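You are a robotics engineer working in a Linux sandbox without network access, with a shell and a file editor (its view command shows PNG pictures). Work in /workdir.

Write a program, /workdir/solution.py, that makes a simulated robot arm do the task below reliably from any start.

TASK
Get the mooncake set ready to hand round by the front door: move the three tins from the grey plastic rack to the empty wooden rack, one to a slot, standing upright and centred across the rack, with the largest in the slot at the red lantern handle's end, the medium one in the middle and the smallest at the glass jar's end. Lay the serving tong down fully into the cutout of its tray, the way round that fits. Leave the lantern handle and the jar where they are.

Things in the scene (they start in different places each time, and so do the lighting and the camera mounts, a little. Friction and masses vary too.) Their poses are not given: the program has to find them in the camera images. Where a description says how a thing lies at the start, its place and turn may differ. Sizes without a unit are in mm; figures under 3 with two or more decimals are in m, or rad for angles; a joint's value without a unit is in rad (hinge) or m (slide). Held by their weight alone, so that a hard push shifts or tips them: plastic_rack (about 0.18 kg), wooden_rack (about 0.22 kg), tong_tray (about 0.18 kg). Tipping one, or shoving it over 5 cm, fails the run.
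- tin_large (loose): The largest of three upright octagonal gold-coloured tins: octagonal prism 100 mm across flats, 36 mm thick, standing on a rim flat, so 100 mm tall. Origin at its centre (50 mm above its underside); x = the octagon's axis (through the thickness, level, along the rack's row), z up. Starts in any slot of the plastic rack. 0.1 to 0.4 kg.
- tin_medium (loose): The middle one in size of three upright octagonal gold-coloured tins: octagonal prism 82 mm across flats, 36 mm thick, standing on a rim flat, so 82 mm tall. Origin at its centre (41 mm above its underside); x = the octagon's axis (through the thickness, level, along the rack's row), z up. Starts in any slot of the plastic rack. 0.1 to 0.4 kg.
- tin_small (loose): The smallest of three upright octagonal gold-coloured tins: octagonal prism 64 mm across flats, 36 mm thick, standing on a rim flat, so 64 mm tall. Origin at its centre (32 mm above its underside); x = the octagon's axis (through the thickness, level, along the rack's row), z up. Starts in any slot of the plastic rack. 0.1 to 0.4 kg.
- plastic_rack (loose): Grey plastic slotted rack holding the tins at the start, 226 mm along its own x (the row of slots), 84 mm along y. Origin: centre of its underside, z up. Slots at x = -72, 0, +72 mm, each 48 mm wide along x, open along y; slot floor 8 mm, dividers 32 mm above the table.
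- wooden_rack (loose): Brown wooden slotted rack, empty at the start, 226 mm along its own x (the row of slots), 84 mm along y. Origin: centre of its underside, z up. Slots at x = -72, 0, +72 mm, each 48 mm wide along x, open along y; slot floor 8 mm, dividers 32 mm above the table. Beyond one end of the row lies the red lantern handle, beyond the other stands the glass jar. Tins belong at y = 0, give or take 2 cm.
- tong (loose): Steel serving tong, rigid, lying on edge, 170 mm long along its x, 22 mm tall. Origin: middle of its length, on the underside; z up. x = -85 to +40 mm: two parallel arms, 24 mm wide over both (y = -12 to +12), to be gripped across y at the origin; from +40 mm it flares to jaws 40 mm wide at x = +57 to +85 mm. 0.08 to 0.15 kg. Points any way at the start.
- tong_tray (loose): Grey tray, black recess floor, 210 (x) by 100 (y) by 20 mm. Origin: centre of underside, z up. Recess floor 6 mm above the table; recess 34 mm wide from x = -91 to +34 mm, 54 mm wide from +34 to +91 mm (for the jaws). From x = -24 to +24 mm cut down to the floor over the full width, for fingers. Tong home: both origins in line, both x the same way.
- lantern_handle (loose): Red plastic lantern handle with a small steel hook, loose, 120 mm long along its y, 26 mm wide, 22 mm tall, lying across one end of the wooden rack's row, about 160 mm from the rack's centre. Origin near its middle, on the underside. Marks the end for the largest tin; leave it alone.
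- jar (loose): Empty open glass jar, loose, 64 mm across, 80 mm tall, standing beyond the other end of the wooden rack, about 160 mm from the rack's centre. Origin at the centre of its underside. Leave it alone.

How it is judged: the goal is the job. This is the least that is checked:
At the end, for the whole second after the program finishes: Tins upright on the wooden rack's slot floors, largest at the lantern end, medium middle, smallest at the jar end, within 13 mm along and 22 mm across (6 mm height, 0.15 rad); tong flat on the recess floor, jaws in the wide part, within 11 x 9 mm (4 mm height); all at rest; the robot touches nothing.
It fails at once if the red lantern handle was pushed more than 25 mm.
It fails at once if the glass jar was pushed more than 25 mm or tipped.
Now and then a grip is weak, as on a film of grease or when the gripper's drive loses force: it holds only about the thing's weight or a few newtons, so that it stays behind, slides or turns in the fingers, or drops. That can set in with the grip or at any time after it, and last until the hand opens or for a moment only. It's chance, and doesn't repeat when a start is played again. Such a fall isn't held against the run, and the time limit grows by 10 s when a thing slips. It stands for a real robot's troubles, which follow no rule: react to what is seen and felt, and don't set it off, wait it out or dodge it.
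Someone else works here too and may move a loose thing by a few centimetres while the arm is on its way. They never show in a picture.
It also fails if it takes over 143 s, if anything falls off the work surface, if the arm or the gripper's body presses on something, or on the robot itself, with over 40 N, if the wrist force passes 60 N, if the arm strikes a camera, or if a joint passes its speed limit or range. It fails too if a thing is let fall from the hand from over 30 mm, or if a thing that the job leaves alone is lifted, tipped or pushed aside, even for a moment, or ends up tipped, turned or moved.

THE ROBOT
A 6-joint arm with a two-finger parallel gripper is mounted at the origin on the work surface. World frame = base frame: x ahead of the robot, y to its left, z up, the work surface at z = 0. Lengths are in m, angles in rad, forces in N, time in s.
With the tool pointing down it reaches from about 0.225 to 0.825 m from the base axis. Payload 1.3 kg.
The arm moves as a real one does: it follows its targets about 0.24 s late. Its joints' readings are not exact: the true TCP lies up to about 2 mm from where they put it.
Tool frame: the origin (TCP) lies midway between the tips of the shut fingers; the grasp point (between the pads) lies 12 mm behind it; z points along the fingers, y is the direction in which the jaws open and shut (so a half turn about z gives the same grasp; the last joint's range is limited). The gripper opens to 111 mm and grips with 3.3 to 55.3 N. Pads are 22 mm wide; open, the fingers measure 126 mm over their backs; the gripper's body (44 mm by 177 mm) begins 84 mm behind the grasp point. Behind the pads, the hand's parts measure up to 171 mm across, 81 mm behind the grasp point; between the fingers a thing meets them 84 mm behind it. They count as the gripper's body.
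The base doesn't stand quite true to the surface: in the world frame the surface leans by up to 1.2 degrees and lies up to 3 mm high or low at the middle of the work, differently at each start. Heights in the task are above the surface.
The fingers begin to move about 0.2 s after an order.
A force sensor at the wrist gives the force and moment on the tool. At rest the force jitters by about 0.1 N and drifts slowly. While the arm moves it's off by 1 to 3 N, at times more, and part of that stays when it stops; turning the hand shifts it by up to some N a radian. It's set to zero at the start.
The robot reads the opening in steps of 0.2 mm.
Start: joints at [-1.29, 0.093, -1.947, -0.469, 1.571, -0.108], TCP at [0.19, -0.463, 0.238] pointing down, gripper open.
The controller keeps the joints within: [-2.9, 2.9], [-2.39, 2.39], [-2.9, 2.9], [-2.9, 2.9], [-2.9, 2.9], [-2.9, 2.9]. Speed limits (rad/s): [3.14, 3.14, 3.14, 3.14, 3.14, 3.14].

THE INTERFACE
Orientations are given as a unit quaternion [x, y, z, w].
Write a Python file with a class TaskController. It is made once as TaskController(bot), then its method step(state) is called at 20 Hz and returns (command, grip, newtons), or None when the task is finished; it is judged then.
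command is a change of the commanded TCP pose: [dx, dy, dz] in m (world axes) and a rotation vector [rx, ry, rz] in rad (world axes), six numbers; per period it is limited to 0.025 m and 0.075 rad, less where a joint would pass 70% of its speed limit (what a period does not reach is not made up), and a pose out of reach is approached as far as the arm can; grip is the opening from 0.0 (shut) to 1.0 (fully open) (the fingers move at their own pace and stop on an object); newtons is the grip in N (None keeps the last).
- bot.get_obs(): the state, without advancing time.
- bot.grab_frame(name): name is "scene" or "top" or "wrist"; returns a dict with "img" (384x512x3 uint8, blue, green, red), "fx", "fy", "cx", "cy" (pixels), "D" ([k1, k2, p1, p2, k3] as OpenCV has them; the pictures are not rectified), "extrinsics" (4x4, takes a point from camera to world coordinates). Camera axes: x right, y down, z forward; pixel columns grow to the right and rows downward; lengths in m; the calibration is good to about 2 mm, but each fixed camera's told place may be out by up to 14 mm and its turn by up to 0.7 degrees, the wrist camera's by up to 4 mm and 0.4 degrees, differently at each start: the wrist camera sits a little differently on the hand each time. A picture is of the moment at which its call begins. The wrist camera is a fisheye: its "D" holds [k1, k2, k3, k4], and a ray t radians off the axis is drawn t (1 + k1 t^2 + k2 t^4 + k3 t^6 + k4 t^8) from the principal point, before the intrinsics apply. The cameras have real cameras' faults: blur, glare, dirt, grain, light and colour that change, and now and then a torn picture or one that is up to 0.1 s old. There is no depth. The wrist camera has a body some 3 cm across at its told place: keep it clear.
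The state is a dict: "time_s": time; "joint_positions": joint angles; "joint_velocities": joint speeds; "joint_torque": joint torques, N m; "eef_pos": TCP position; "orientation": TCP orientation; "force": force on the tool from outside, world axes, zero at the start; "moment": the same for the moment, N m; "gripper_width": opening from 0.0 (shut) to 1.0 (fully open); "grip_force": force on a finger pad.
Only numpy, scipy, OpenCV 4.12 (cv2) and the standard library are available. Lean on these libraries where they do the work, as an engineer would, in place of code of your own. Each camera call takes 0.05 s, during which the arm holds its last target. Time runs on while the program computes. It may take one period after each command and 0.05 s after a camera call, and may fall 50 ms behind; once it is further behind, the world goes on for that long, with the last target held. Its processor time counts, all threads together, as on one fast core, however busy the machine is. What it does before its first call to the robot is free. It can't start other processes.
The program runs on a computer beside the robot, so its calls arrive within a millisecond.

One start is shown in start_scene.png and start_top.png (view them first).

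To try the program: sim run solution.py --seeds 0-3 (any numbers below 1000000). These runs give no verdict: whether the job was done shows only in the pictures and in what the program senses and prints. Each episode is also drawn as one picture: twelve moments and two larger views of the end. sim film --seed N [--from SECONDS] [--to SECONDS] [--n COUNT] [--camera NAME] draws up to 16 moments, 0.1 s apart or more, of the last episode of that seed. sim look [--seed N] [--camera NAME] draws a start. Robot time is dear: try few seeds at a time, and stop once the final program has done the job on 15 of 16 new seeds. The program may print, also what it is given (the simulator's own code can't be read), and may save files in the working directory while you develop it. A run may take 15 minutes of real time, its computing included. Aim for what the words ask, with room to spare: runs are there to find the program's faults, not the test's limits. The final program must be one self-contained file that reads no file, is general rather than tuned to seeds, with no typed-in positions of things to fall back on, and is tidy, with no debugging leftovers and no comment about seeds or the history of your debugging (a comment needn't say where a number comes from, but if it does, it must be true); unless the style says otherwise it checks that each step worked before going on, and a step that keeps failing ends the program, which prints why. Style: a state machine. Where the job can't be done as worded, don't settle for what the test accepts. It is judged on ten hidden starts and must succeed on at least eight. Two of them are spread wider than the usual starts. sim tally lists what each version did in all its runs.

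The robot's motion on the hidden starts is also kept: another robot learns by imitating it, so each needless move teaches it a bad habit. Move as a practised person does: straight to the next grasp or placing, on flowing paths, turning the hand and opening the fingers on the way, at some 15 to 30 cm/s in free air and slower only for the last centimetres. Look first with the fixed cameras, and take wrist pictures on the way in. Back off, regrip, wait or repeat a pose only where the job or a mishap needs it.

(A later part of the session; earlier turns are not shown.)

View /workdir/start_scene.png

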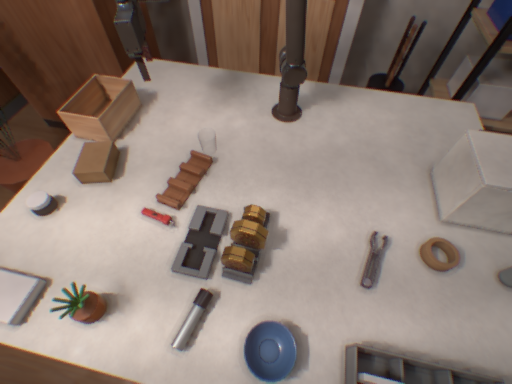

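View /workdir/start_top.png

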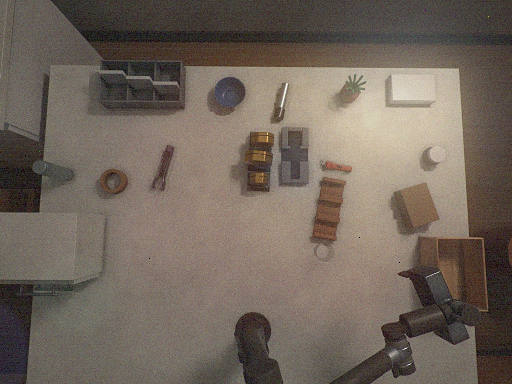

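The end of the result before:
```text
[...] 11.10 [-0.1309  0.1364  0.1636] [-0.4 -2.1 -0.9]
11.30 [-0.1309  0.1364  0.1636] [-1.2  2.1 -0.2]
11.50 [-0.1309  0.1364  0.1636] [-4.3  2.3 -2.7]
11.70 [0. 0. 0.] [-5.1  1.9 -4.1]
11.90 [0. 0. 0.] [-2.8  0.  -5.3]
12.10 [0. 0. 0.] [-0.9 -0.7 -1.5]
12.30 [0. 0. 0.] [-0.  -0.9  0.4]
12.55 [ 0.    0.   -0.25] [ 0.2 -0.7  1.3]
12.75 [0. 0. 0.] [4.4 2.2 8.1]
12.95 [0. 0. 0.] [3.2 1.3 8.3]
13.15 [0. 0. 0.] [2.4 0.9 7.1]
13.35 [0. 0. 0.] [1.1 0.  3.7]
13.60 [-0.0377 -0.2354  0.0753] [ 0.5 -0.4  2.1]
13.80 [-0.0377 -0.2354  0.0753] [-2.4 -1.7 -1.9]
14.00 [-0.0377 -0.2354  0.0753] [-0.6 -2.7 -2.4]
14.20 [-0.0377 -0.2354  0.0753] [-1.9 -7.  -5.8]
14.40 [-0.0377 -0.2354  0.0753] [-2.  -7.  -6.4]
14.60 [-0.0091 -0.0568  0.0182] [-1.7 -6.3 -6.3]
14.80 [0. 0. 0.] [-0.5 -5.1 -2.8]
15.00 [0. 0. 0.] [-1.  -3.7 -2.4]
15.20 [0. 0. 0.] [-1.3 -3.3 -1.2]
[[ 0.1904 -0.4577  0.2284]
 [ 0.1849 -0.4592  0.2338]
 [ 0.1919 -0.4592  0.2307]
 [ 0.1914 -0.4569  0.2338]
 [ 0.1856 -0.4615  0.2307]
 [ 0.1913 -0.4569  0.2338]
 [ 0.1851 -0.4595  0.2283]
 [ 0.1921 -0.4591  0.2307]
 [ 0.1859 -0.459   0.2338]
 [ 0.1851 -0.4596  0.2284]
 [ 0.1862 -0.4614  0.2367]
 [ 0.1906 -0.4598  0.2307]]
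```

```bash
cd /workdir; python3 - <<'E'
s=open('parts/c_coarse.py').read()
s=s.replace('''    TONG: [("busy", 0.5, -30, 30, -14, 14), *ends("busy", 1, 30, 85, 14), *sides("busy", -1, 85, 32, 50),
           *ends("busy", -0.5, 100, 120, 25), ("brown", -0.7, -85, 85, -14, 14)],''','''    TONG: [("busy", 0.7, -85, 85, -14, 14), *sides("busy", -0.7, 85, 32, 50), *ends("busy", -0.3, 100, 120, 25),
           ("thin", 1, -85, 85, -14, 14), *sides("thin", -0.7, 85, 32, 50), *ends("thin", -0.3, 100, 120, 25),
           ("brown", -0.7, -85, 85, -14, 14), ("black", -8, -120, 120, -16, 16)],''')
s=s.replace('''            "busy":''','''            "thin": cv2.blur(cv2.morphologyEx(light, cv2.MORPH_BLACKHAT, np.ones((11, 11))) - 0.04, (3, 3)) / 0.15,
            "black": (-cv2.dilate(green, np.ones((4, 4))) - 0.55) / 0.25,
            "busy":''')
s=s.replace("DEBUG.append(sorted(round(o[1],2) for o in options))","")
s=s.replace("    return max(options, key=lambda option: option[1], default","    if name==TONG: DEBUG.append([(show(p[0]).round().tolist()[:2],round(float(p[1]),2)) for p in proposals]+[round(float(o[1]),2) for o in options])\n    return max(options, key=lambda option: option[1], default")
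s=s.replace("DEBUG=[]","DEBUG=[]\ndef show(T): return np.r_[T[:3,3]*1000,np.degrees(yaw_of(T))].round(1)").replace("        DEBUG.append((name,round(quality,2)))\n","")
open('parts/c_coarse.py','w').write(s)
E
cat > dev/t6.py <<'E'
from lib import *
import solution
ims=[];K={}
for s in range(60):
    d=load(f'start_{s}'); DEBUG.clear()
    vs=[View(d[k][0],False) for k in ('top','scene')]
    k=survey(vs); print(s,DEBUG[0]); K[s]=k
    A,B=np.meshgrid(np.arange(-120,120,1.),np.arange(50,-50,-1.))
    ims.append(np.vstack([sample(bright(d[c][0]['img']),*v.project(apply(kk[TONG],np.dstack([A,B,A*0+15])*MM)).transpose(2,0,1),cv2.INTER_CUBIC) for c,v,kk in zip(('top','scene'),vs,k)]))
    cv2.putText(ims[-1],str(s),(2,14),0,.5,(0,0,255))
cv2.imwrite('pics/a.png',grid(ims,8)); pickle.dump(K,open('data/K.pkl','wb'))
E
python3 dev/t6.py
```

View /workdir/pics/a.png

```text
0 [([460.0, -45.0], 1.17), ([290.0, 550.0], 0.87), ([435.0, 645.0], 0.82), 2.07, 1.93, 1.41, 1.36, 1.75, 1.76]
1 [([560.0, 220.0], 1.35), ([790.0, -75.0], 1.19), ([585.0, 155.0], 0.98), 2.32, 2.08, 2.05, 1.92, 1.71, 1.61]
2 [([570.0, 310.0], 1.22), ([825.0, -155.0], 1.01), ([335.0, 550.0], 0.87), 1.95, 2.16, 1.68, 1.67, 1.4, 1.54]
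3 [([510.0, 340.0], 1.09), ([320.0, 530.0], 0.88), ([810.0, -145.0], 0.86), 1.86, 2.0, 1.63, 1.64, 1.48, 1.47]
4 [([605.0, -285.0], 1.41), ([560.0, -350.0], 0.88), ([650.0, -220.0], 0.85), 2.14, 2.32, 1.41, 1.37, 1.22, 1.37]
5 [([625.0, -35.0], 1.38), ([435.0, 665.0], 1.16), ([825.0, -125.0], 1.13), 2.2, 2.15, 2.39, 2.35, 1.86, 1.81]
6 [([545.0, 390.0], 1.49), ([610.0, 335.0], 0.8), ([505.0, 455.0], 0.74), 2.24, 2.29]
7 [([500.0, 115.0], 1.39), ([810.0, -150.0], 1.02), ([450.0, 180.0], 0.77), 2.09, 2.24, 2.07, 1.86]
8 [([595.0, 285.0], 1.42), ([425.0, 635.0], 0.88), ([605.0, 350.0], 0.88), 2.26, 2.37, 1.87, 1.91, 1.39, 1.47]
9 [([500.0, -205.0], 1.49), ([450.0, 650.0], 1.05), ([480.0, -140.0], 0.91), 2.41, 2.57, 1.99, 2.02, 1.6, 1.59]
10 [([585.0, 110.0], 1.28), ([825.0, -145.0], 1.1), ([340.0, 550.0], 1.06), 2.29, 2.04, 1.92, 1.84, 2.01, 1.88]
11 [([615.0, 35.0], 1.47), ([680.0, 40.0], 1.02), ([405.0, 635.0], 0.95), 2.35, 2.37, 1.79, 1.71, 2.05, 2.03]
12 [([500.0, -255.0], 1.41), ([550.0, -320.0], 0.83), ([325.0, 545.0], 0.81), 2.36, 2.28]
13 [([595.0, 75.0], 1.42), ([830.0, -115.0], 1.0), ([530.0, 35.0], 0.92), 2.13, 2.25, 1.79, 1.74, 1.58, 1.67]
14 [([565.0, 105.0], 1.52), ([615.0, 40.0], 0.86), ([835.0, -85.0], 0.86), 2.61, 2.33]
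15 [([465.0, 50.0], 1.43), ([530.0, 65.0], 0.98), ([830.0, -110.0], 0.86), 2.36, 2.29, 1.74, 1.77, 1.58, 1.66]
16 [([510.0, -425.0], 1.39), ([830.0, -105.0], 1.15), ([505.0, -360.0], 1.09), 2.16, 2.28, 1.83, 1.84, 1.7, 1.8]
17 [([450.0, -350.0], 1.36), ([410.0, 655.0], 1.17), ([265.0, 555.0], 0.92), 2.3, 2.08, 2.42, 2.39, 1.64, 1.54]
18 [([500.0, -260.0], 1.36), ([810.0, -110.0], 1.07), ([475.0, -195.0], 0.8), 2.21, 2.29, 1.74, 1.64]
19 [([430.0, -185.0], 1.41), ([365.0, -210.0], 0.9), ([830.0, -110.0], 0.83), 2.28, 2.26, 1.64, 1.47]
20 [([495.0, 420.0], 1.44), ([830.0, -120.0], 0.95), ([415.0, 620.0], 0.87), 2.49, 2.39, 1.63, 1.64]
21 [([450.0, 280.0], 1.49), ([385.0, 290.0], 1.02), ([515.0, 265.0], 0.91), 2.49, 2.34, 1.66, 1.75, 1.5, 1.53]
22 [([475.0, 100.0], 1.41), ([315.0, 540.0], 0.94), ([495.0, 165.0], 0.88), 2.56, 2.33, 1.76, 1.81, 1.76, 1.64]
23 [([570.0, -315.0], 1.3), ([635.0, -285.0], 0.74), ([505.0, -355.0], 0.74), 2.2, 1.97]
24 [([585.0, -15.0], 1.48), ([795.0, -135.0], 1.1), ([650.0, 10.0], 1.0), 2.26, 2.28, 1.81, 1.83, 1.61, 1.73]
25 [([580.0, 345.0], 1.47), ([645.0, 330.0], 1.07), ([830.0, -110.0], 1.07), 2.36, 2.22, 1.68, 1.68, 1.84, 1.81]
26 [([555.0, 190.0], 1.5), ([620.0, 205.0], 1.12), ([810.0, -105.0], 1.12), 2.31, 2.52, 1.86, 1.92, 1.94, 1.82]
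27 [([620.0, -295.0], 1.43), ([685.0, -295.0], 0.97), ([555.0, -300.0], 0.92), 2.52, 2.26, 1.64, 1.6, 1.5, 1.54]
28 [([540.0, 85.0], 1.3), ([300.0, 555.0], 0.82), ([545.0, 150.0], 0.81), 2.18, 2.27, 1.54, 1.57, 1.36, 1.37]
29 [([555.0, 145.0], 1.46), ([545.0, 80.0], 1.03), ([830.0, -115.0], 0.9), 2.53, 2.22, 1.73, 1.64, 1.72, 1.73]
30 [([555.0, -115.0], 1.44), ([605.0, -50.0], 0.96), ([310.0, 525.0], 0.72), 2.16, 2.22, 1.53, 1.41]
31 [([535.0, 215.0], 1.41), ([470.0, 225.0], 0.95), ([600.0, 200.0], 0.9), 2.22, 2.18, 1.53, 1.58, 1.38, 1.3]
32 [([600.0, 415.0], 1.33), ([535.0, 430.0], 0.83), ([665.0, 400.0], 0.78), 2.27, 2.09, 1.37, 1.44]
33 [([405.0, 140.0], 1.51), ([470.0, 95.0], 0.81), ([355.0, 205.0], 0.79), 2.33, 2.5]
34 [([435.0, -110.0], 1.22), ([820.0, -80.0], 0.97), ([285.0, 530.0], 0.74), 2.03, 1.97, 1.69, 1.73, 1.36, 1.28]
35 [([500.0, -100.0], 1.44), ([565.0, -120.0], 0.96), ([825.0, -150.0], 0.84), 2.41, 2.19, 1.62, 1.56]
36 [([630.0, -320.0], 1.42), ([660.0, -255.0], 1.03), ([835.0, -90.0], 0.95), 2.22, 2.25, 1.59, 1.62, 1.75, 1.68]
37 [([605.0, -105.0], 1.3), ([435.0, 665.0], 1.02), ([825.0, -145.0], 0.91), 2.13, 2.15, 2.13, 2.22, 1.65, 1.72]
38 [([510.0, -405.0], 1.17), ([835.0, -90.0], 1.04), ([495.0, -470.0], 0.62), 2.05, 1.94, 1.85, 1.82]
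39 [([530.0, 410.0], 1.45), ([795.0, -95.0], 1.06), ([525.0, 475.0], 0.92), 2.5, 2.36, 1.84, 1.91, 1.73, 1.62]
40 [([435.0, -95.0], 1.29), ([820.0, -120.0], 1.09), ([415.0, 670.0], 1.03), 2.1, 2.15, 1.8, 1.79, 2.21, 2.25]
41 [([530.0, 115.0], 1.45), ([830.0, -115.0], 0.97), ([525.0, 50.0], 0.93), 2.4, 2.56, 1.61, 1.85, 1.64, 1.66]
42 [([595.0, -195.0], 1.41), ([815.0, -125.0], 1.07), ([570.0, -130.0], 0.88), 2.5, 2.3, 1.83, 1.9, 1.61, 1.61]
43 [([610.0, -110.0], 1.05), ([640.0, -360.0], 0.66), ([330.0, 550.0], 0.64), 2.03, 1.93, 1.02, 0.94, 1.53, 1.38]
44 [([590.0, 275.0], 1.34), ([800.0, -100.0], 0.97), ([635.0, 210.0], 0.78), 2.17, 2.04, 1.77, 1.77]
45 [([535.0, -290.0], 1.36), ([830.0, -125.0], 0.99), ([525.0, -225.0], 0.91), 2.1, 2.2, 1.68, 1.65, 1.46, 1.66]
46 [([625.0, -120.0], 1.26), ([825.0, -125.0], 1.02), ([420.0, 615.0], 0.71), 2.27, 2.09, 1.89, 1.74]
47 [([625.0, -335.0], 1.46), ([560.0, -345.0], 0.94), ([690.0, -320.0], 0.88), 2.19, 2.49, 1.55, 1.58]
48 [([495.0, -145.0], 1.11), ([835.0, -90.0], 0.87), ([585.0, -135.0], 0.79), 1.95, 1.93, 1.34, 1.45, 1.12, 1.0]
49 [([445.0, 215.0], 1.45), ([285.0, 545.0], 0.93), ([510.0, 235.0], 0.91), 2.25, 2.48, 1.64, 1.62, 1.46, 1.46]
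50 [([495.0, 115.0], 1.18), ([415.0, 655.0], 1.17), ([820.0, -120.0], 0.94), 2.06, 2.13, 2.29, 2.29, 1.64, 1.6]
51 [([555.0, 100.0], 1.37), ([830.0, -85.0], 0.91), ([490.0, 105.0], 0.9), 2.29, 2.29, 1.68, 1.72, 1.65, 1.61]
52 [([600.0, -390.0], 1.45), ([590.0, -325.0], 1.02), ([835.0, -90.0], 0.88), 2.35, 2.27, 1.77, 1.74, 1.49, 1.5]
53 [([510.0, -190.0], 1.36), ([825.0, -100.0], 0.94), ([480.0, -125.0], 0.8), 2.37, 2.21, 1.72, 1.71]
54 [([480.0, -385.0], 1.37), ([465.0, -320.0], 0.84), ([830.0, -125.0], 0.81), 2.35, 2.17, 1.63, 1.58]
55 [([420.0, 425.0], 1.17), ([310.0, 545.0], 1.04), ([825.0, -145.0], 1.03), 2.01, 2.04, 1.94, 1.74, 1.84, 1.91]
56 [([520.0, 395.0], 1.43), ([585.0, 385.0], 1.04), ([455.0, 410.0], 0.82), 2.58, 2.31, 1.66, 1.77]
57 [([585.0, -225.0], 1.43), ([320.0, 535.0], 0.94), ([825.0, -140.0], 0.9), 2.55, 2.33, 1.73, 1.73, 1.57, 1.53]
58 [([570.0, 295.0], 1.49), ([505.0, 250.0], 0.8), ([635.0, 345.0], 0.79), 2.31, 2.46]
59 [([590.0, 55.0], 1.42), ([280.0, 530.0], 1.03), ([830.0, -115.0], 1.02), 2.49, 2.12, 1.83, 1.88, 1.72, 1.81]
```

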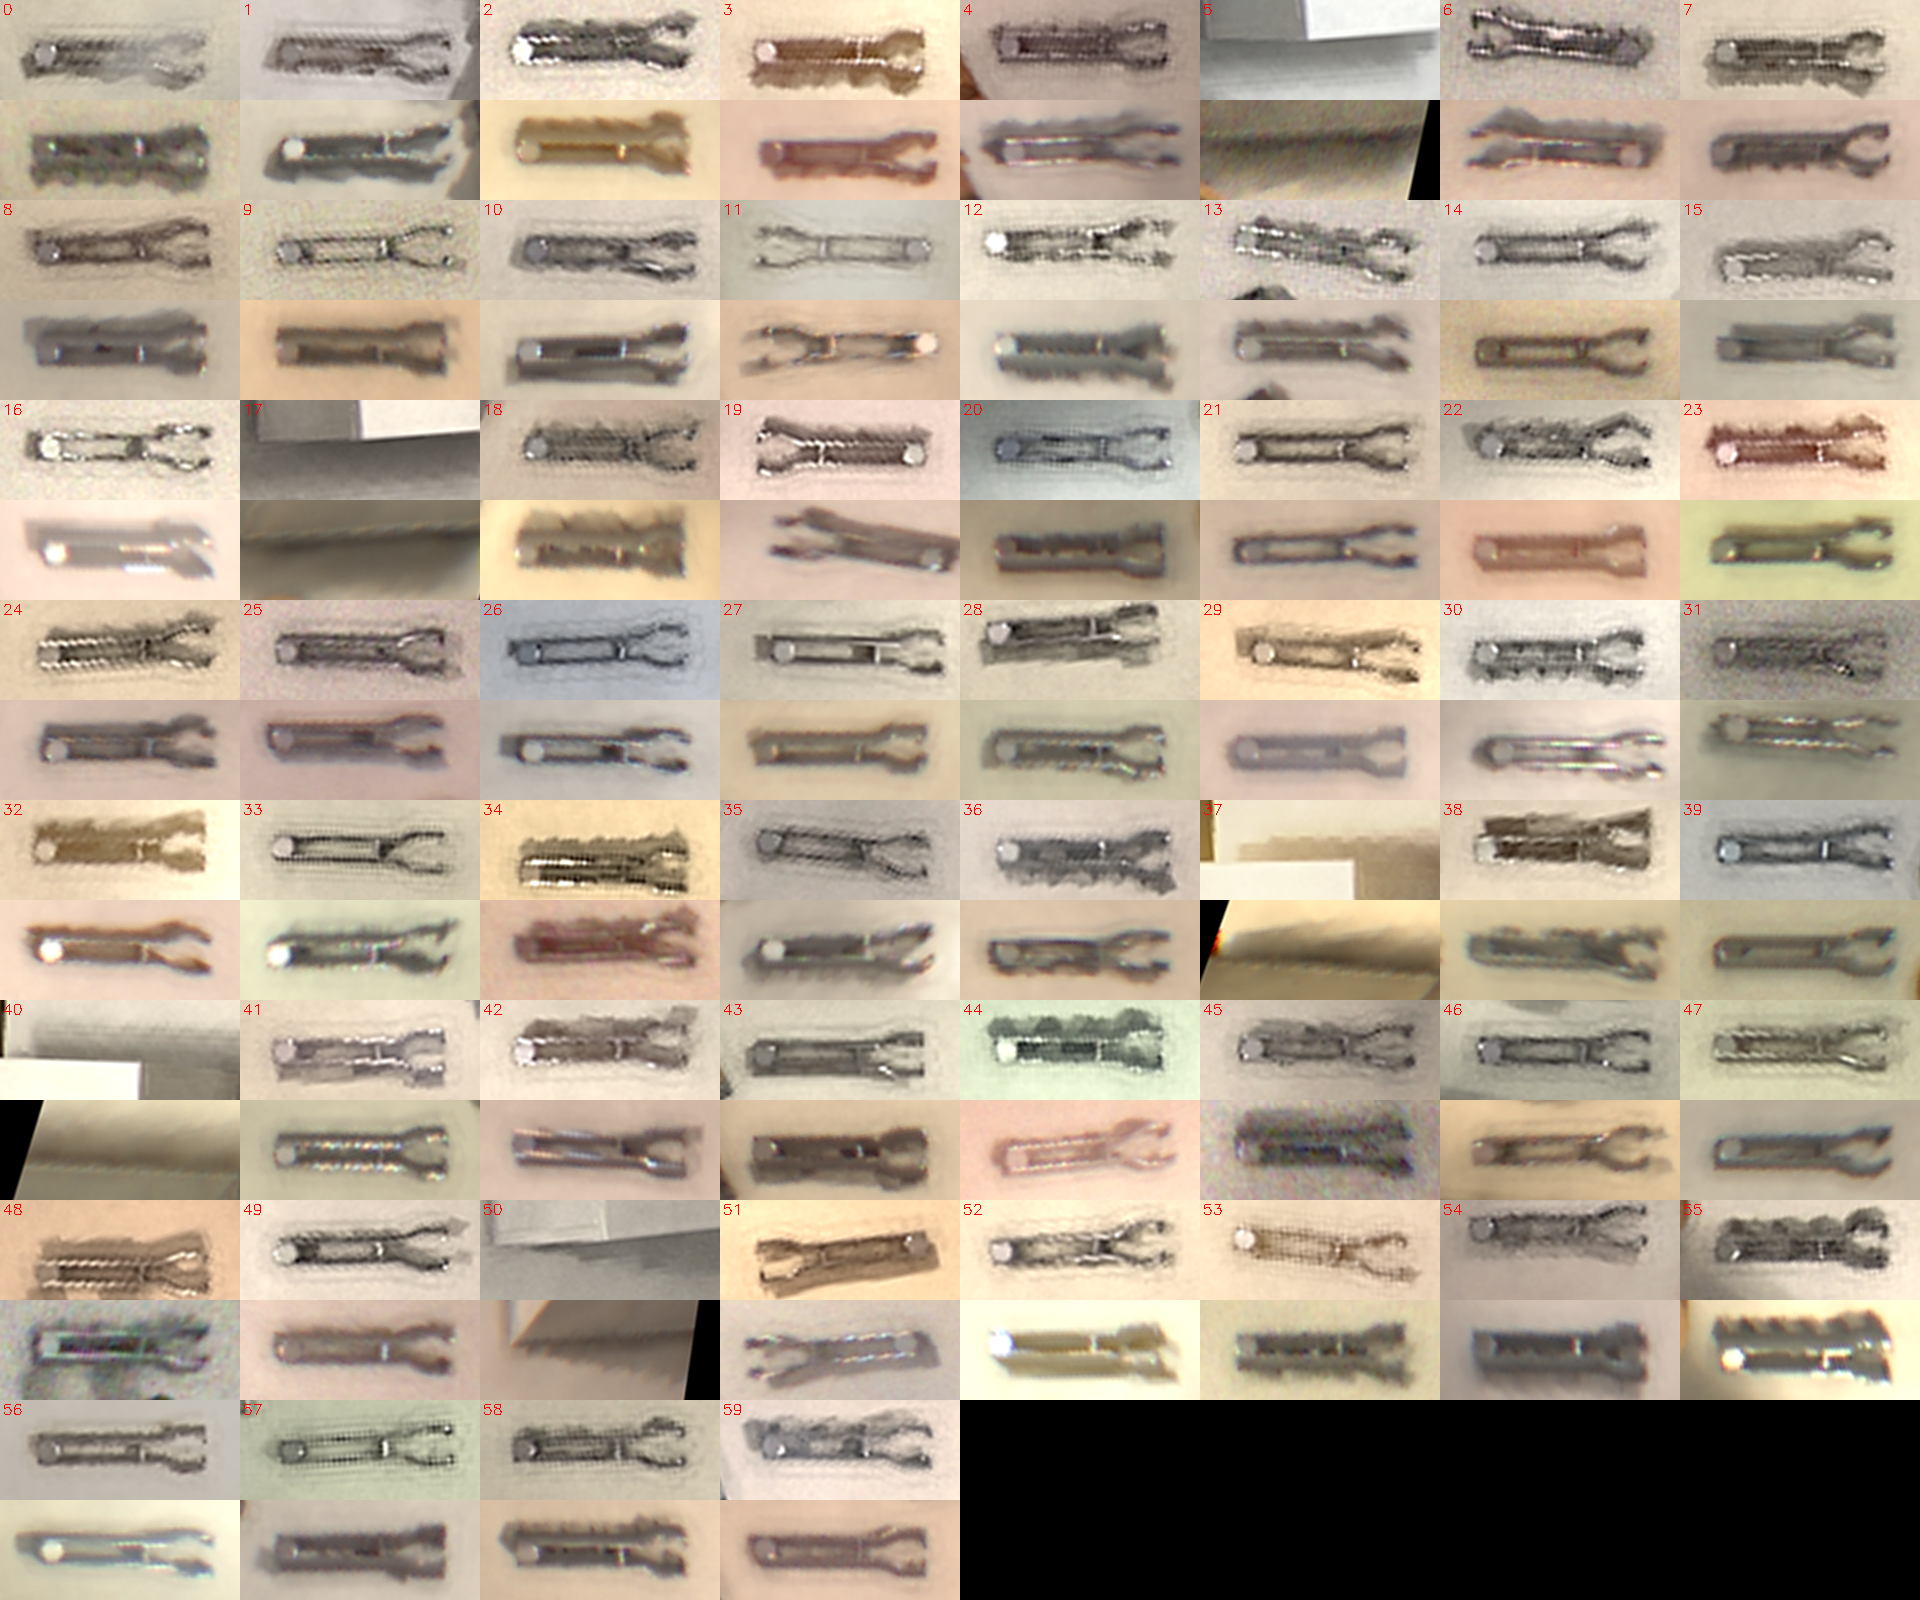

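```bash
cd /workdir; python3 - <<'E'
s=open('parts/c_coarse.py').read()
a=s.index("def propose("); b=s.index("def half_turned")
s=s[:a]+'''def propose(name, views, known):
    """Where a thing's pattern matches best: its pose in each view, and how well it matches.

    `known` holds, per view, the things already found. The views disagree by up to some centimetres.
    """
    scores = []
    for view, found in zip(views, known):
        cues = cue_maps(view, PATTERN_HEIGHT[name])
        free = np.ones(MAP_X.shape, bool)
        for other, T in found.items():
            if other != name:
                free &= ~footprint(other, T, (25 if other in TIN_SIZE else 12) * MM)
        scores.append(fft.irfft2(sum(spectrum * fft.rfft2(cues[cue] * free) for cue, spectrum in SPECTRA[name].items())))
    total = (scores[0] + [cv2.dilate(score, np.ones((17, 17))) for score in scores[1]]) / 2 - OUT_OF_REACH
    k, i, j = np.unravel_index(total.argmax(), total.shape)
    near = (np.abs(MAP_X - MAP_X[i, j]) < 8.5 * CELL) & (np.abs(MAP_Y - MAP_Y[i, j]) < 8.5 * CELL)
    second = np.unravel_index(np.where(near, scores[1][k], -np.inf).argmax(), near.shape)
    DEBUG.append((name,round(float(total[k,i,j]),2),round(float(total.max(0)[np.hypot(MAP_X-MAP_X[i,j],MAP_Y-MAP_Y[i,j])>.13].max()),2)))
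    return [level(MAP_X[cell], MAP_Y[cell], 0, MAP_YAWS[k]) for cell in ((i, j), second)], total[k, i, j]


'''+s[b:]
a=s.index("def find_thing("); b=s.index("def find_tins")
s=s[:a]+'''def patch(view, T, xs, ys, z):
    """The log picture on a grid (y down, x across; mm) in a thing's frame."""
    x, y = np.meshgrid(xs, ys)
    return sample(view.log, *view.project(apply(T, np.dstack([x, y, np.full(x.shape, z)]) * MM)).transpose(2, 0, 1))


def flare(view, T):
    """How much wider the tong's outline is at its +x end than at the other."""
    ys = np.arange(-40, 41, 2)
    light = patch(view, T, np.arange(-90, 91, 2), ys, 12).mean(2)
    contrast = np.abs(light - np.median(light[[0, 1, -2, -1]]))
    contrast = np.clip(contrast / np.percentile(contrast, 85) - 0.3, 1e-3, 0.5)
    back, front = (np.sqrt(np.cov(ys, aweights=end.sum(1), bias=True)) for end in (contrast[:, :25], contrast[:, -25:]))
    return (front - back) * MM


def redness(view, T):
    _, green, red = cv2.split(patch(view, T, np.arange(-20, 21, 5), np.arange(-40, 41, 10), 20))
    return np.percentile(red - green, 75)


def find_wood(views, guesses):
    """The wooden rack, with its x towards the lantern handle, and what stands at its ends."""
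    end = level(160 * MM, 0, 0)
    racks = [refine(view, MODELS[WOOD], T, [], (3 * MM, 3 * MM, 0, 0, 0, 0.06))[0] for view, T in zip(views, guesses)]
    if sum(redness(view, T @ end) - redness(view, half_turned(T) @ end) for view, T in zip(views, racks)) < 0:
        racks = [half_turned(T) for T in racks]
    return [{WOOD: T, HANDLE: T @ end, JAR: half_turned(T) @ end} for T in racks]


def find_tray(views, guesses):
    ways = [[best_fit(view, MODELS[TRAY], T, [], 15 * MM, 0.1, 0.0, 1) for view, T in zip(views, starts)]
            for starts in (guesses, map(half_turned, guesses))]
    DEBUG.append([round(sum(a for _,a in f),2) for f in ways])
    return [{TRAY: T} for T, _ in max(ways, key=lambda fits: sum(agreement for _, agreement in fits))]


def find_tong(views, guesses):
    DEBUG.append([round(1000*float(flare(view, T)),1) for view, T in zip(views, guesses)])
    forwards = sum(flare(view, T) for view, T in zip(views, guesses)) > 0
    return [{TONG: T if forwards else half_turned(T)} for T in guesses]


'''+s[b:]
a=s.index("def find_tins(")
s=s[:a]+'''def find_tins(views, guesses):
    """The plastic rack and its tins, in the order whose edges fit best."""
    options = []
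    for order, full_rack in FULL_RACKS.items():
        poses, agreement = [], 0.0
        for view, guess in zip(views, guesses):
            rack = best_fit(view, full_rack, guess, [], 21 * MM, 0.1, 0.0, 1)[0]
            found = {PLASTIC: rack, **{tin: in_slot(rack, slot, tin) for slot, tin in enumerate(order, -1)}}
            for tin in order:
                others = [(MODELS[name], T) for name, T in found.items() if name != tin]
                found[tin], fit = refine(view, MODELS[tin], found[tin], others, (4 * MM, 6 * MM, 0, 0, 0, 0.03), rack[:3, :3])
                agreement += fit
            poses.append(found)
        options.append((poses, agreement))
    DEBUG.append(sorted(round(o[1],2) for o in options)[-2:])
    return max(options, key=lambda option: option[1])[0]

DEBUG=[]
FULL_RACKS = {order: Model([tin_prism(TIN_SIZE[tin]) + in_slot(np.eye(4), slot, tin)[:3, 3]
                            for slot, tin in enumerate(order, -1)] + [box(-113, 113, -42, 42, 0, 8)], 6 * MM, 2.0)
              for order in itertools.permutations(TIN_SIZE)}
FINDERS = {WOOD: find_wood, PLASTIC: find_tins, TRAY: find_tray, TONG: find_tong}


def survey(views):
    """Every thing's pose in each of the two fixed views, and the names of those that were not found."""
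    known, missing = [{}, {}], []
    for name, finder in FINDERS.items():
        guesses, likeness = propose(name, views, known)
        if likeness < 0.6:
            missing.append(name)
        for poses, found in zip(known, finder(views, guesses)):
            poses.update(found)
    return known, missing

'''
s=s.replace("MAP_YAWS =","OUT_OF_REACH = 10 * ~IN_REACH + 4 * np.maximum(np.hypot(MAP_X, MAP_Y) - 0.73, 0)\nMAP_YAWS =")
open('parts/c_coarse.py','w').write(s)
E
sed -i 's/k=survey(vs); print(s,DEBUG\[0\])/t=time.process_time(); k,_=survey(vs); print(s,round(time.process_time()-t,2),DEBUG)/' dev/t6.py; sed -i 's/k=survey(vs)/k,_=survey(vs)/' dev/t4.py; python3 dev/t6.py; cp pics/a.png pics/c.png; python3 dev/t4.py 24 48 >/dev/null
```

View /workdir/pics/c.png

View /workdir/pics/b.png

```text
0 0.97 [('wooden rack', 1.7, 0.64), ('plastic rack', 2.07, 0.93), [1.26, 1.59], ('tray', 1.36, 0.92), [0.47, 0.69], ('tong', 1.17, 0.87), [3.7, 3.9]]
1 0.89 [('wooden rack', 2.21, 0.84), ('plastic rack', 1.49, 0.66), [1.24, 1.63], ('tray', 1.72, 0.97), [0.78, 0.57], ('tong', 1.35, 0.95), [6.8, 5.9]]
2 0.71 [('wooden rack', 1.75, 0.56), ('plastic rack', 2.11, 1.04), [1.22, 1.59], ('tray', 1.51, 1.02), [0.45, 0.7], ('tong', 1.22, 0.87), [-5.3, -4.5]]
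3 0.77 [('wooden rack', 2.1, 0.73), ('plastic rack', 1.93, 0.77), [1.23, 1.53], ('tray', 1.67, 0.99), [0.75, 0.48], ('tong', 1.09, 0.88), [-5.2, -6.2]]
4 0.77 [('wooden rack', 1.58, 0.57), ('plastic rack', 1.98, 0.98), [1.15, 1.62], ('tray', 1.56, 0.87), [0.86, 0.63], ('tong', 1.41, 0.69), [-4.4, -7.3]]
5 0.79 [('wooden rack', 1.83, 0.67), ('plastic rack', 2.01, 0.84), [1.08, 1.53], ('tray', 1.58, 0.96), [0.52, 0.65], ('tong', 1.38, 0.93), [-4.8, -5.0]]
6 0.8 [('wooden rack', 1.94, 0.87), ('plastic rack', 1.86, 0.79), [1.16, 1.57], ('tray', 1.57, 0.98), [0.76, 0.57], ('tong', 1.49, 0.63), [5.2, 4.7]]
7 0.92 [('wooden rack', 1.99, 0.67), ('plastic rack', 2.06, 0.88), [1.3, 1.54], ('tray', 1.56, 0.99), [0.7, 0.54], ('tong', 1.39, 0.66), [-5.4, -5.7]]
8 0.89 [('wooden rack', 1.62, 0.54), ('plastic rack', 2.04, 0.8), [1.41, 1.78], ('tray', 1.55, 1.01), [0.76, 0.47], ('tong', 1.42, 0.8), [-5.8, -3.8]]
9 0.88 [('wooden rack', 1.82, 0.81), ('plastic rack', 1.63, 0.86), [1.02, 1.54], ('tray', 1.6, 0.88), [0.43, 0.7], ('tong', 1.49, 0.82), [-6.5, -4.6]]
10 0.84 [('wooden rack', 2.05, 0.73), ('plastic rack', 1.96, 0.69), [1.25, 1.66], ('tray', 1.53, 1.0), [0.66, 0.49], ('tong', 1.28, 1.06), [6.6, 6.2]]
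11 0.83 [('wooden rack', 1.66, 0.65), ('plastic rack', 1.11, 0.64), [1.36, 1.73], ('tray', 1.29, 0.85), [0.74, 0.57], ('tong', 1.47, 0.89), [6.1, 6.4]]
12 0.78 [('wooden rack', 2.0, 0.78), ('plastic rack', 1.66, 0.71), [1.27, 1.55], ('tray', 1.58, 1.04), [0.8, 0.57], ('tong', 1.41, 0.81), [5.7, 4.3]]
13 0.91 [('wooden rack', 1.88, 0.82), ('plastic rack', 1.75, 0.95), [1.24, 1.69], ('tray', 1.57, 0.86), [0.78, 0.56], ('tong', 1.42, 0.76), [-6.8, -5.6]]
14 0.92 [('wooden rack', 1.6, 0.55), ('plastic rack', 1.78, 0.72), [1.2, 1.58], ('tray', 1.52, 0.88), [0.53, 0.73], ('tong', 1.52, 0.75), [6.6, 6.5]]
15 0.86 [('wooden rack', 2.01, 0.62), ('plastic rack', 1.37, 0.53), [1.19, 1.62], ('tray', 1.62, 1.06), [0.64, 0.47], ('tong', 1.43, 0.61), [5.3, 5.2]]
16 0.89 [('wooden rack', 1.86, 0.65), ('plastic rack', 1.3, 0.47), [1.34, 1.6], ('tray', 1.59, 0.83), [0.77, 0.54], ('tong', 1.39, 0.72), [-5.6, -4.5]]
17 0.89 [('wooden rack', 1.92, 0.61), ('plastic rack', 1.88, 0.75), [1.5, 1.76], ('tray', 1.53, 0.93), [0.67, 0.52], ('tong', 1.36, 1.01), [6.3, 5.4]]
18 0.91 [('wooden rack', 1.58, 0.6), ('plastic rack', 1.66, 0.71), [1.17, 1.56], ('tray', 1.38, 0.94), [0.83, 0.63], ('tong', 1.36, 0.73), [-5.3, -4.7]]
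19 0.94 [('wooden rack', 1.8, 0.85), ('plastic rack', 1.95, 0.83), [1.28, 1.72], ('tray', 1.68, 1.01), [0.82, 0.59], ('tong', 1.41, 0.67), [-6.9, -6.1]]
20 0.94 [('wooden rack', 1.66, 0.57), ('plastic rack', 1.82, 0.89), [1.51, 1.76], ('tray', 1.14, 0.84), [0.68, 0.57], ('tong', 1.44, 0.82), [5.9, 4.6]]
21 0.81 [('wooden rack', 1.69, 0.73), ('plastic rack', 1.25, 0.51), [1.63, 1.92], ('tray', 1.53, 0.86), [0.69, 0.53], ('tong', 1.49, 0.64), [6.1, 6.1]]
22 0.76 [('wooden rack', 1.71, 0.67), ('plastic rack', 1.93, 0.88), [1.26, 1.61], ('tray', 1.48, 0.85), [0.57, 0.77], ('tong', 1.41, 0.94), [6.5, 4.5]]
23 0.65 [('wooden rack', 2.09, 0.88), ('plastic rack', 1.84, 0.79), [1.19, 1.76], ('tray', 1.68, 0.96), [0.76, 0.55], ('tong', 1.3, 0.62), [5.8, 6.3]]
24 0.83 [('wooden rack', 1.66, 0.58), ('plastic rack', 1.84, 0.84), [1.28, 1.81], ('tray', 1.64, 0.93), [0.75, 0.55], ('tong', 1.48, 0.94), [-4.9, -5.9]]
25 0.94 [('wooden rack', 1.59, 0.85), ('plastic rack', 1.69, 0.57), [1.17, 1.55], ('tray', 1.59, 1.15), [0.73, 0.5], ('tong', 1.47, 0.76), [5.1, 5.3]]
26 0.9 [('wooden rack', 1.82, 0.91), ('plastic rack', 1.99, 0.92), [1.22, 1.68], ('tray', 1.55, 0.85), [0.74, 0.58], ('tong', 1.5, 0.82), [-6.2, -5.5]]
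27 0.91 [('wooden rack', 2.22, 0.77), ('plastic rack', 2.11, 0.98), [1.28, 1.6], ('tray', 1.58, 0.89), [0.59, 0.81], ('tong', 1.43, 0.56), [5.8, 5.4]]
28 0.92 [('wooden rack', 1.95, 0.67), ('plastic rack', 1.62, 0.58), [1.13, 1.71], ('tray', 1.49, 1.1), [0.68, 0.5], ('tong', 1.3, 0.82), [-5.9, -5.2]]
29 0.94 [('wooden rack', 1.02, 0.3), ('plastic rack', 1.88, 0.69), [1.42, 1.79], ('tray', 1.48, 0.82), [0.71, 0.53], ('tong', 1.46, 0.7), [6.2, 4.4]]
30 0.94 [('wooden rack', 2.07, 0.78), ('plastic rack', 1.96, 0.75), [1.28, 1.71], ('tray', 1.62, 1.11), [0.7, 0.55], ('tong', 1.44, 0.72), [-6.2, -3.7]]
31 0.96 [('wooden rack', 1.71, 0.84), ('plastic rack', 1.61, 0.72), [1.11, 1.64], ('tray', 1.44, 1.04), [0.7, 0.53], ('tong', 1.41, 0.73), [5.9, -3.8]]
32 0.73 [('wooden rack', 2.05, 0.62), ('plastic rack', 1.8, 0.8), [1.27, 1.73], ('tray', 1.59, 0.92), [0.72, 0.5], ('tong', 1.33, 0.71), [4.3, 6.8]]
33 0.94 [('wooden rack', 2.3, 0.87), ('plastic rack', 1.78, 0.86), [1.43, 1.79], ('tray', 1.51, 0.85), [0.54, 0.7], ('tong', 1.51, 0.72), [-7.0, -5.7]]
34 0.93 [('wooden rack', 2.14, 0.9), ('plastic rack', 1.81, 0.79), [1.13, 1.45], ('tray', 1.61, 1.07), [0.7, 0.51], ('tong', 1.22, 0.74), [4.6, 4.5]]
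35 0.95 [('wooden rack', 1.86, 0.65), ('plastic rack', 1.92, 0.95), [1.38, 1.72], ('tray', 1.55, 0.89), [0.59, 0.8], ('tong', 1.44, 0.74), [5.9, 4.9]]
36 0.95 [('wooden rack', 1.79, 0.85), ('plastic rack', 1.72, 0.65), [1.25, 1.64], ('tray', 1.6, 0.96), [0.76, 0.56], ('tong', 1.42, 0.57), [-7.1, -6.1]]
37 0.93 [('wooden rack', 1.59, 0.6), ('plastic rack', 1.49, 0.75), [1.2, 1.68], ('tray', 1.59, 0.96), [0.75, 0.52], ('tong', 1.3, 0.81), [-5.0, -4.8]]
38 0.89 [('wooden rack', 1.89, 0.72), ('plastic rack', 1.39, 0.52), [1.15, 1.54], ('tray', 1.48, 0.98), [0.49, 0.77], ('tong', 1.17, 0.6), [5.9, 5.1]]
39 0.93 [('wooden rack', 1.4, 0.55), ('plastic rack', 1.48, 0.61), [1.13, 1.59], ('tray', 1.61, 0.99), [0.77, 0.54], ('tong', 1.45, 0.8), [4.7, 5.4]]
40 0.93 [('wooden rack', 2.14, 0.89), ('plastic rack', 1.82, 0.7), [1.47, 1.76], ('tray', 1.62, 0.96), [0.52, 0.7], ('tong', 1.29, 0.81), [-6.0, -5.2]]
41 0.9 [('wooden rack', 2.21, 0.87), ('plastic rack', 1.12, 0.53), [1.45, 1.73], ('tray', 1.52, 0.9), [0.71, 0.54], ('tong', 1.45, 0.87), [-5.1, -4.7]]
42 0.87 [('wooden rack', 2.29, 0.74), ('plastic rack', 1.49, 0.57), [1.26, 1.66], ('tray', 1.48, 1.01), [0.76, 0.45], ('tong', 1.41, 0.78), [5.3, 5.6]]
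43 0.87 [('wooden rack', 1.54, 0.5), ('plastic rack', 1.77, 0.66), [1.24, 1.67], ('tray', 1.52, 1.02), [0.68, 0.5], ('tong', 1.05, 0.66), [5.9, 2.9]]
44 0.87 [('wooden rack', 1.9, 0.66), ('plastic rack', 1.35, 0.56), [1.3, 1.75], ('tray', 1.62, 0.81), [0.71, 0.53], ('tong', 1.34, 0.7), [7.1, 4.3]]
45 0.84 [('wooden rack', 2.0, 0.85), ('plastic rack', 1.9, 0.91), [1.03, 1.46], ('tray', 1.55, 0.96), [0.6, 0.39], ('tong', 1.36, 0.66), [-6.3, -3.7]]
46 0.86 [('wooden rack', 1.77, 0.7), ('plastic rack', 1.82, 0.69), [1.32, 1.71], ('tray', 1.49, 0.74), [0.71, 0.52], ('tong', 1.26, 0.68), [3.7, 1.0]]
47 0.95 [('wooden rack', 1.75, 0.68), ('plastic rack', 1.19, 0.6), [1.48, 1.76], ('tray', 1.59, 0.88), [0.75, 0.56], ('tong', 1.46, 0.87), [-5.3, -5.9]]
48 0.91 [('wooden rack', 1.97, 0.66), ('plastic rack', 1.84, 0.91), [1.39, 1.58], ('tray', 1.4, 1.16), [0.67, 0.49], ('tong', 1.11, 0.74), [-1.0, -0.8]]
49 0.97 [('wooden rack', 1.77, 0.75), ('plastic rack', 1.99, 0.87), [1.26, 1.55], ('tray', 1.63, 0.95), [0.78, 0.48], ('tong', 1.45, 0.93), [-6.6, -6.0]]
50 0.86 [('wooden rack', 1.73, 0.62), ('plastic rack', 1.86, 0.66), [1.19, 1.69], ('tray', 1.59, 0.97), [0.8, 0.59], ('tong', 1.18, 1.01), [-7.1, -6.8]]
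51 0.89 [('wooden rack', 2.16, 0.7), ('plastic rack', 1.24, 0.45), [1.19, 1.52], ('tray', 1.62, 0.93), [0.67, 0.5], ('tong', 1.37, 0.69), [5.5, 5.1]]
52 0.87 [('wooden rack', 1.53, 0.49), ('plastic rack', 1.87, 0.79), [1.28, 1.58], ('tray', 1.66, 0.9), [0.78, 0.54], ('tong', 1.45, 0.75), [5.4, 4.1]]
53 0.86 [('wooden rack', 2.04, 0.72), ('plastic rack', 1.97, 0.76), [1.14, 1.49], ('tray', 1.48, 1.02), [0.63, 0.51], ('tong', 1.36, 0.77), [6.3, 4.6]]
54 0.86 [('wooden rack', 2.11, 0.82), ('plastic rack', 2.01, 0.89), [1.28, 1.7], ('tray', 1.51, 0.99), [0.73, 0.55], ('tong', 1.37, 0.7), [5.1, 2.3]]
55 0.87 [('wooden rack', 1.92, 0.79), ('plastic rack', 1.74, 0.7), [1.24, 1.68], ('tray', 1.45, 0.93), [0.7, 0.53], ('tong', 1.17, 1.04), [-2.4, -0.5]]
56 0.84 [('wooden rack', 1.64, 0.65), ('plastic rack', 1.54, 0.69), [1.29, 1.61], ('tray', 1.65, 0.82), [0.82, 0.6], ('tong', 1.43, 0.5), [6.9, 8.3]]
57 0.91 [('wooden rack', 2.14, 0.64), ('plastic rack', 1.94, 0.8), [1.36, 1.71], ('tray', 1.67, 0.89), [0.78, 0.47], ('tong', 1.43, 0.94), [6.3, 4.7]]
58 0.96 [('wooden rack', 1.75, 0.73), ('plastic rack', 1.63, 0.79), [1.26, 1.64], ('tray', 1.62, 0.94), [0.81, 0.62], ('tong', 1.49, 0.7), [-6.9, -5.2]]
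59 0.93 [('wooden rack', 1.7, 0.61), ('plastic rack', 1.52, 0.79), [1.45, 1.67], ('tray', 1.55, 0.89), [0.77, 0.54], ('tong', 1.42, 1.03), [5.3, 5.9]]
```

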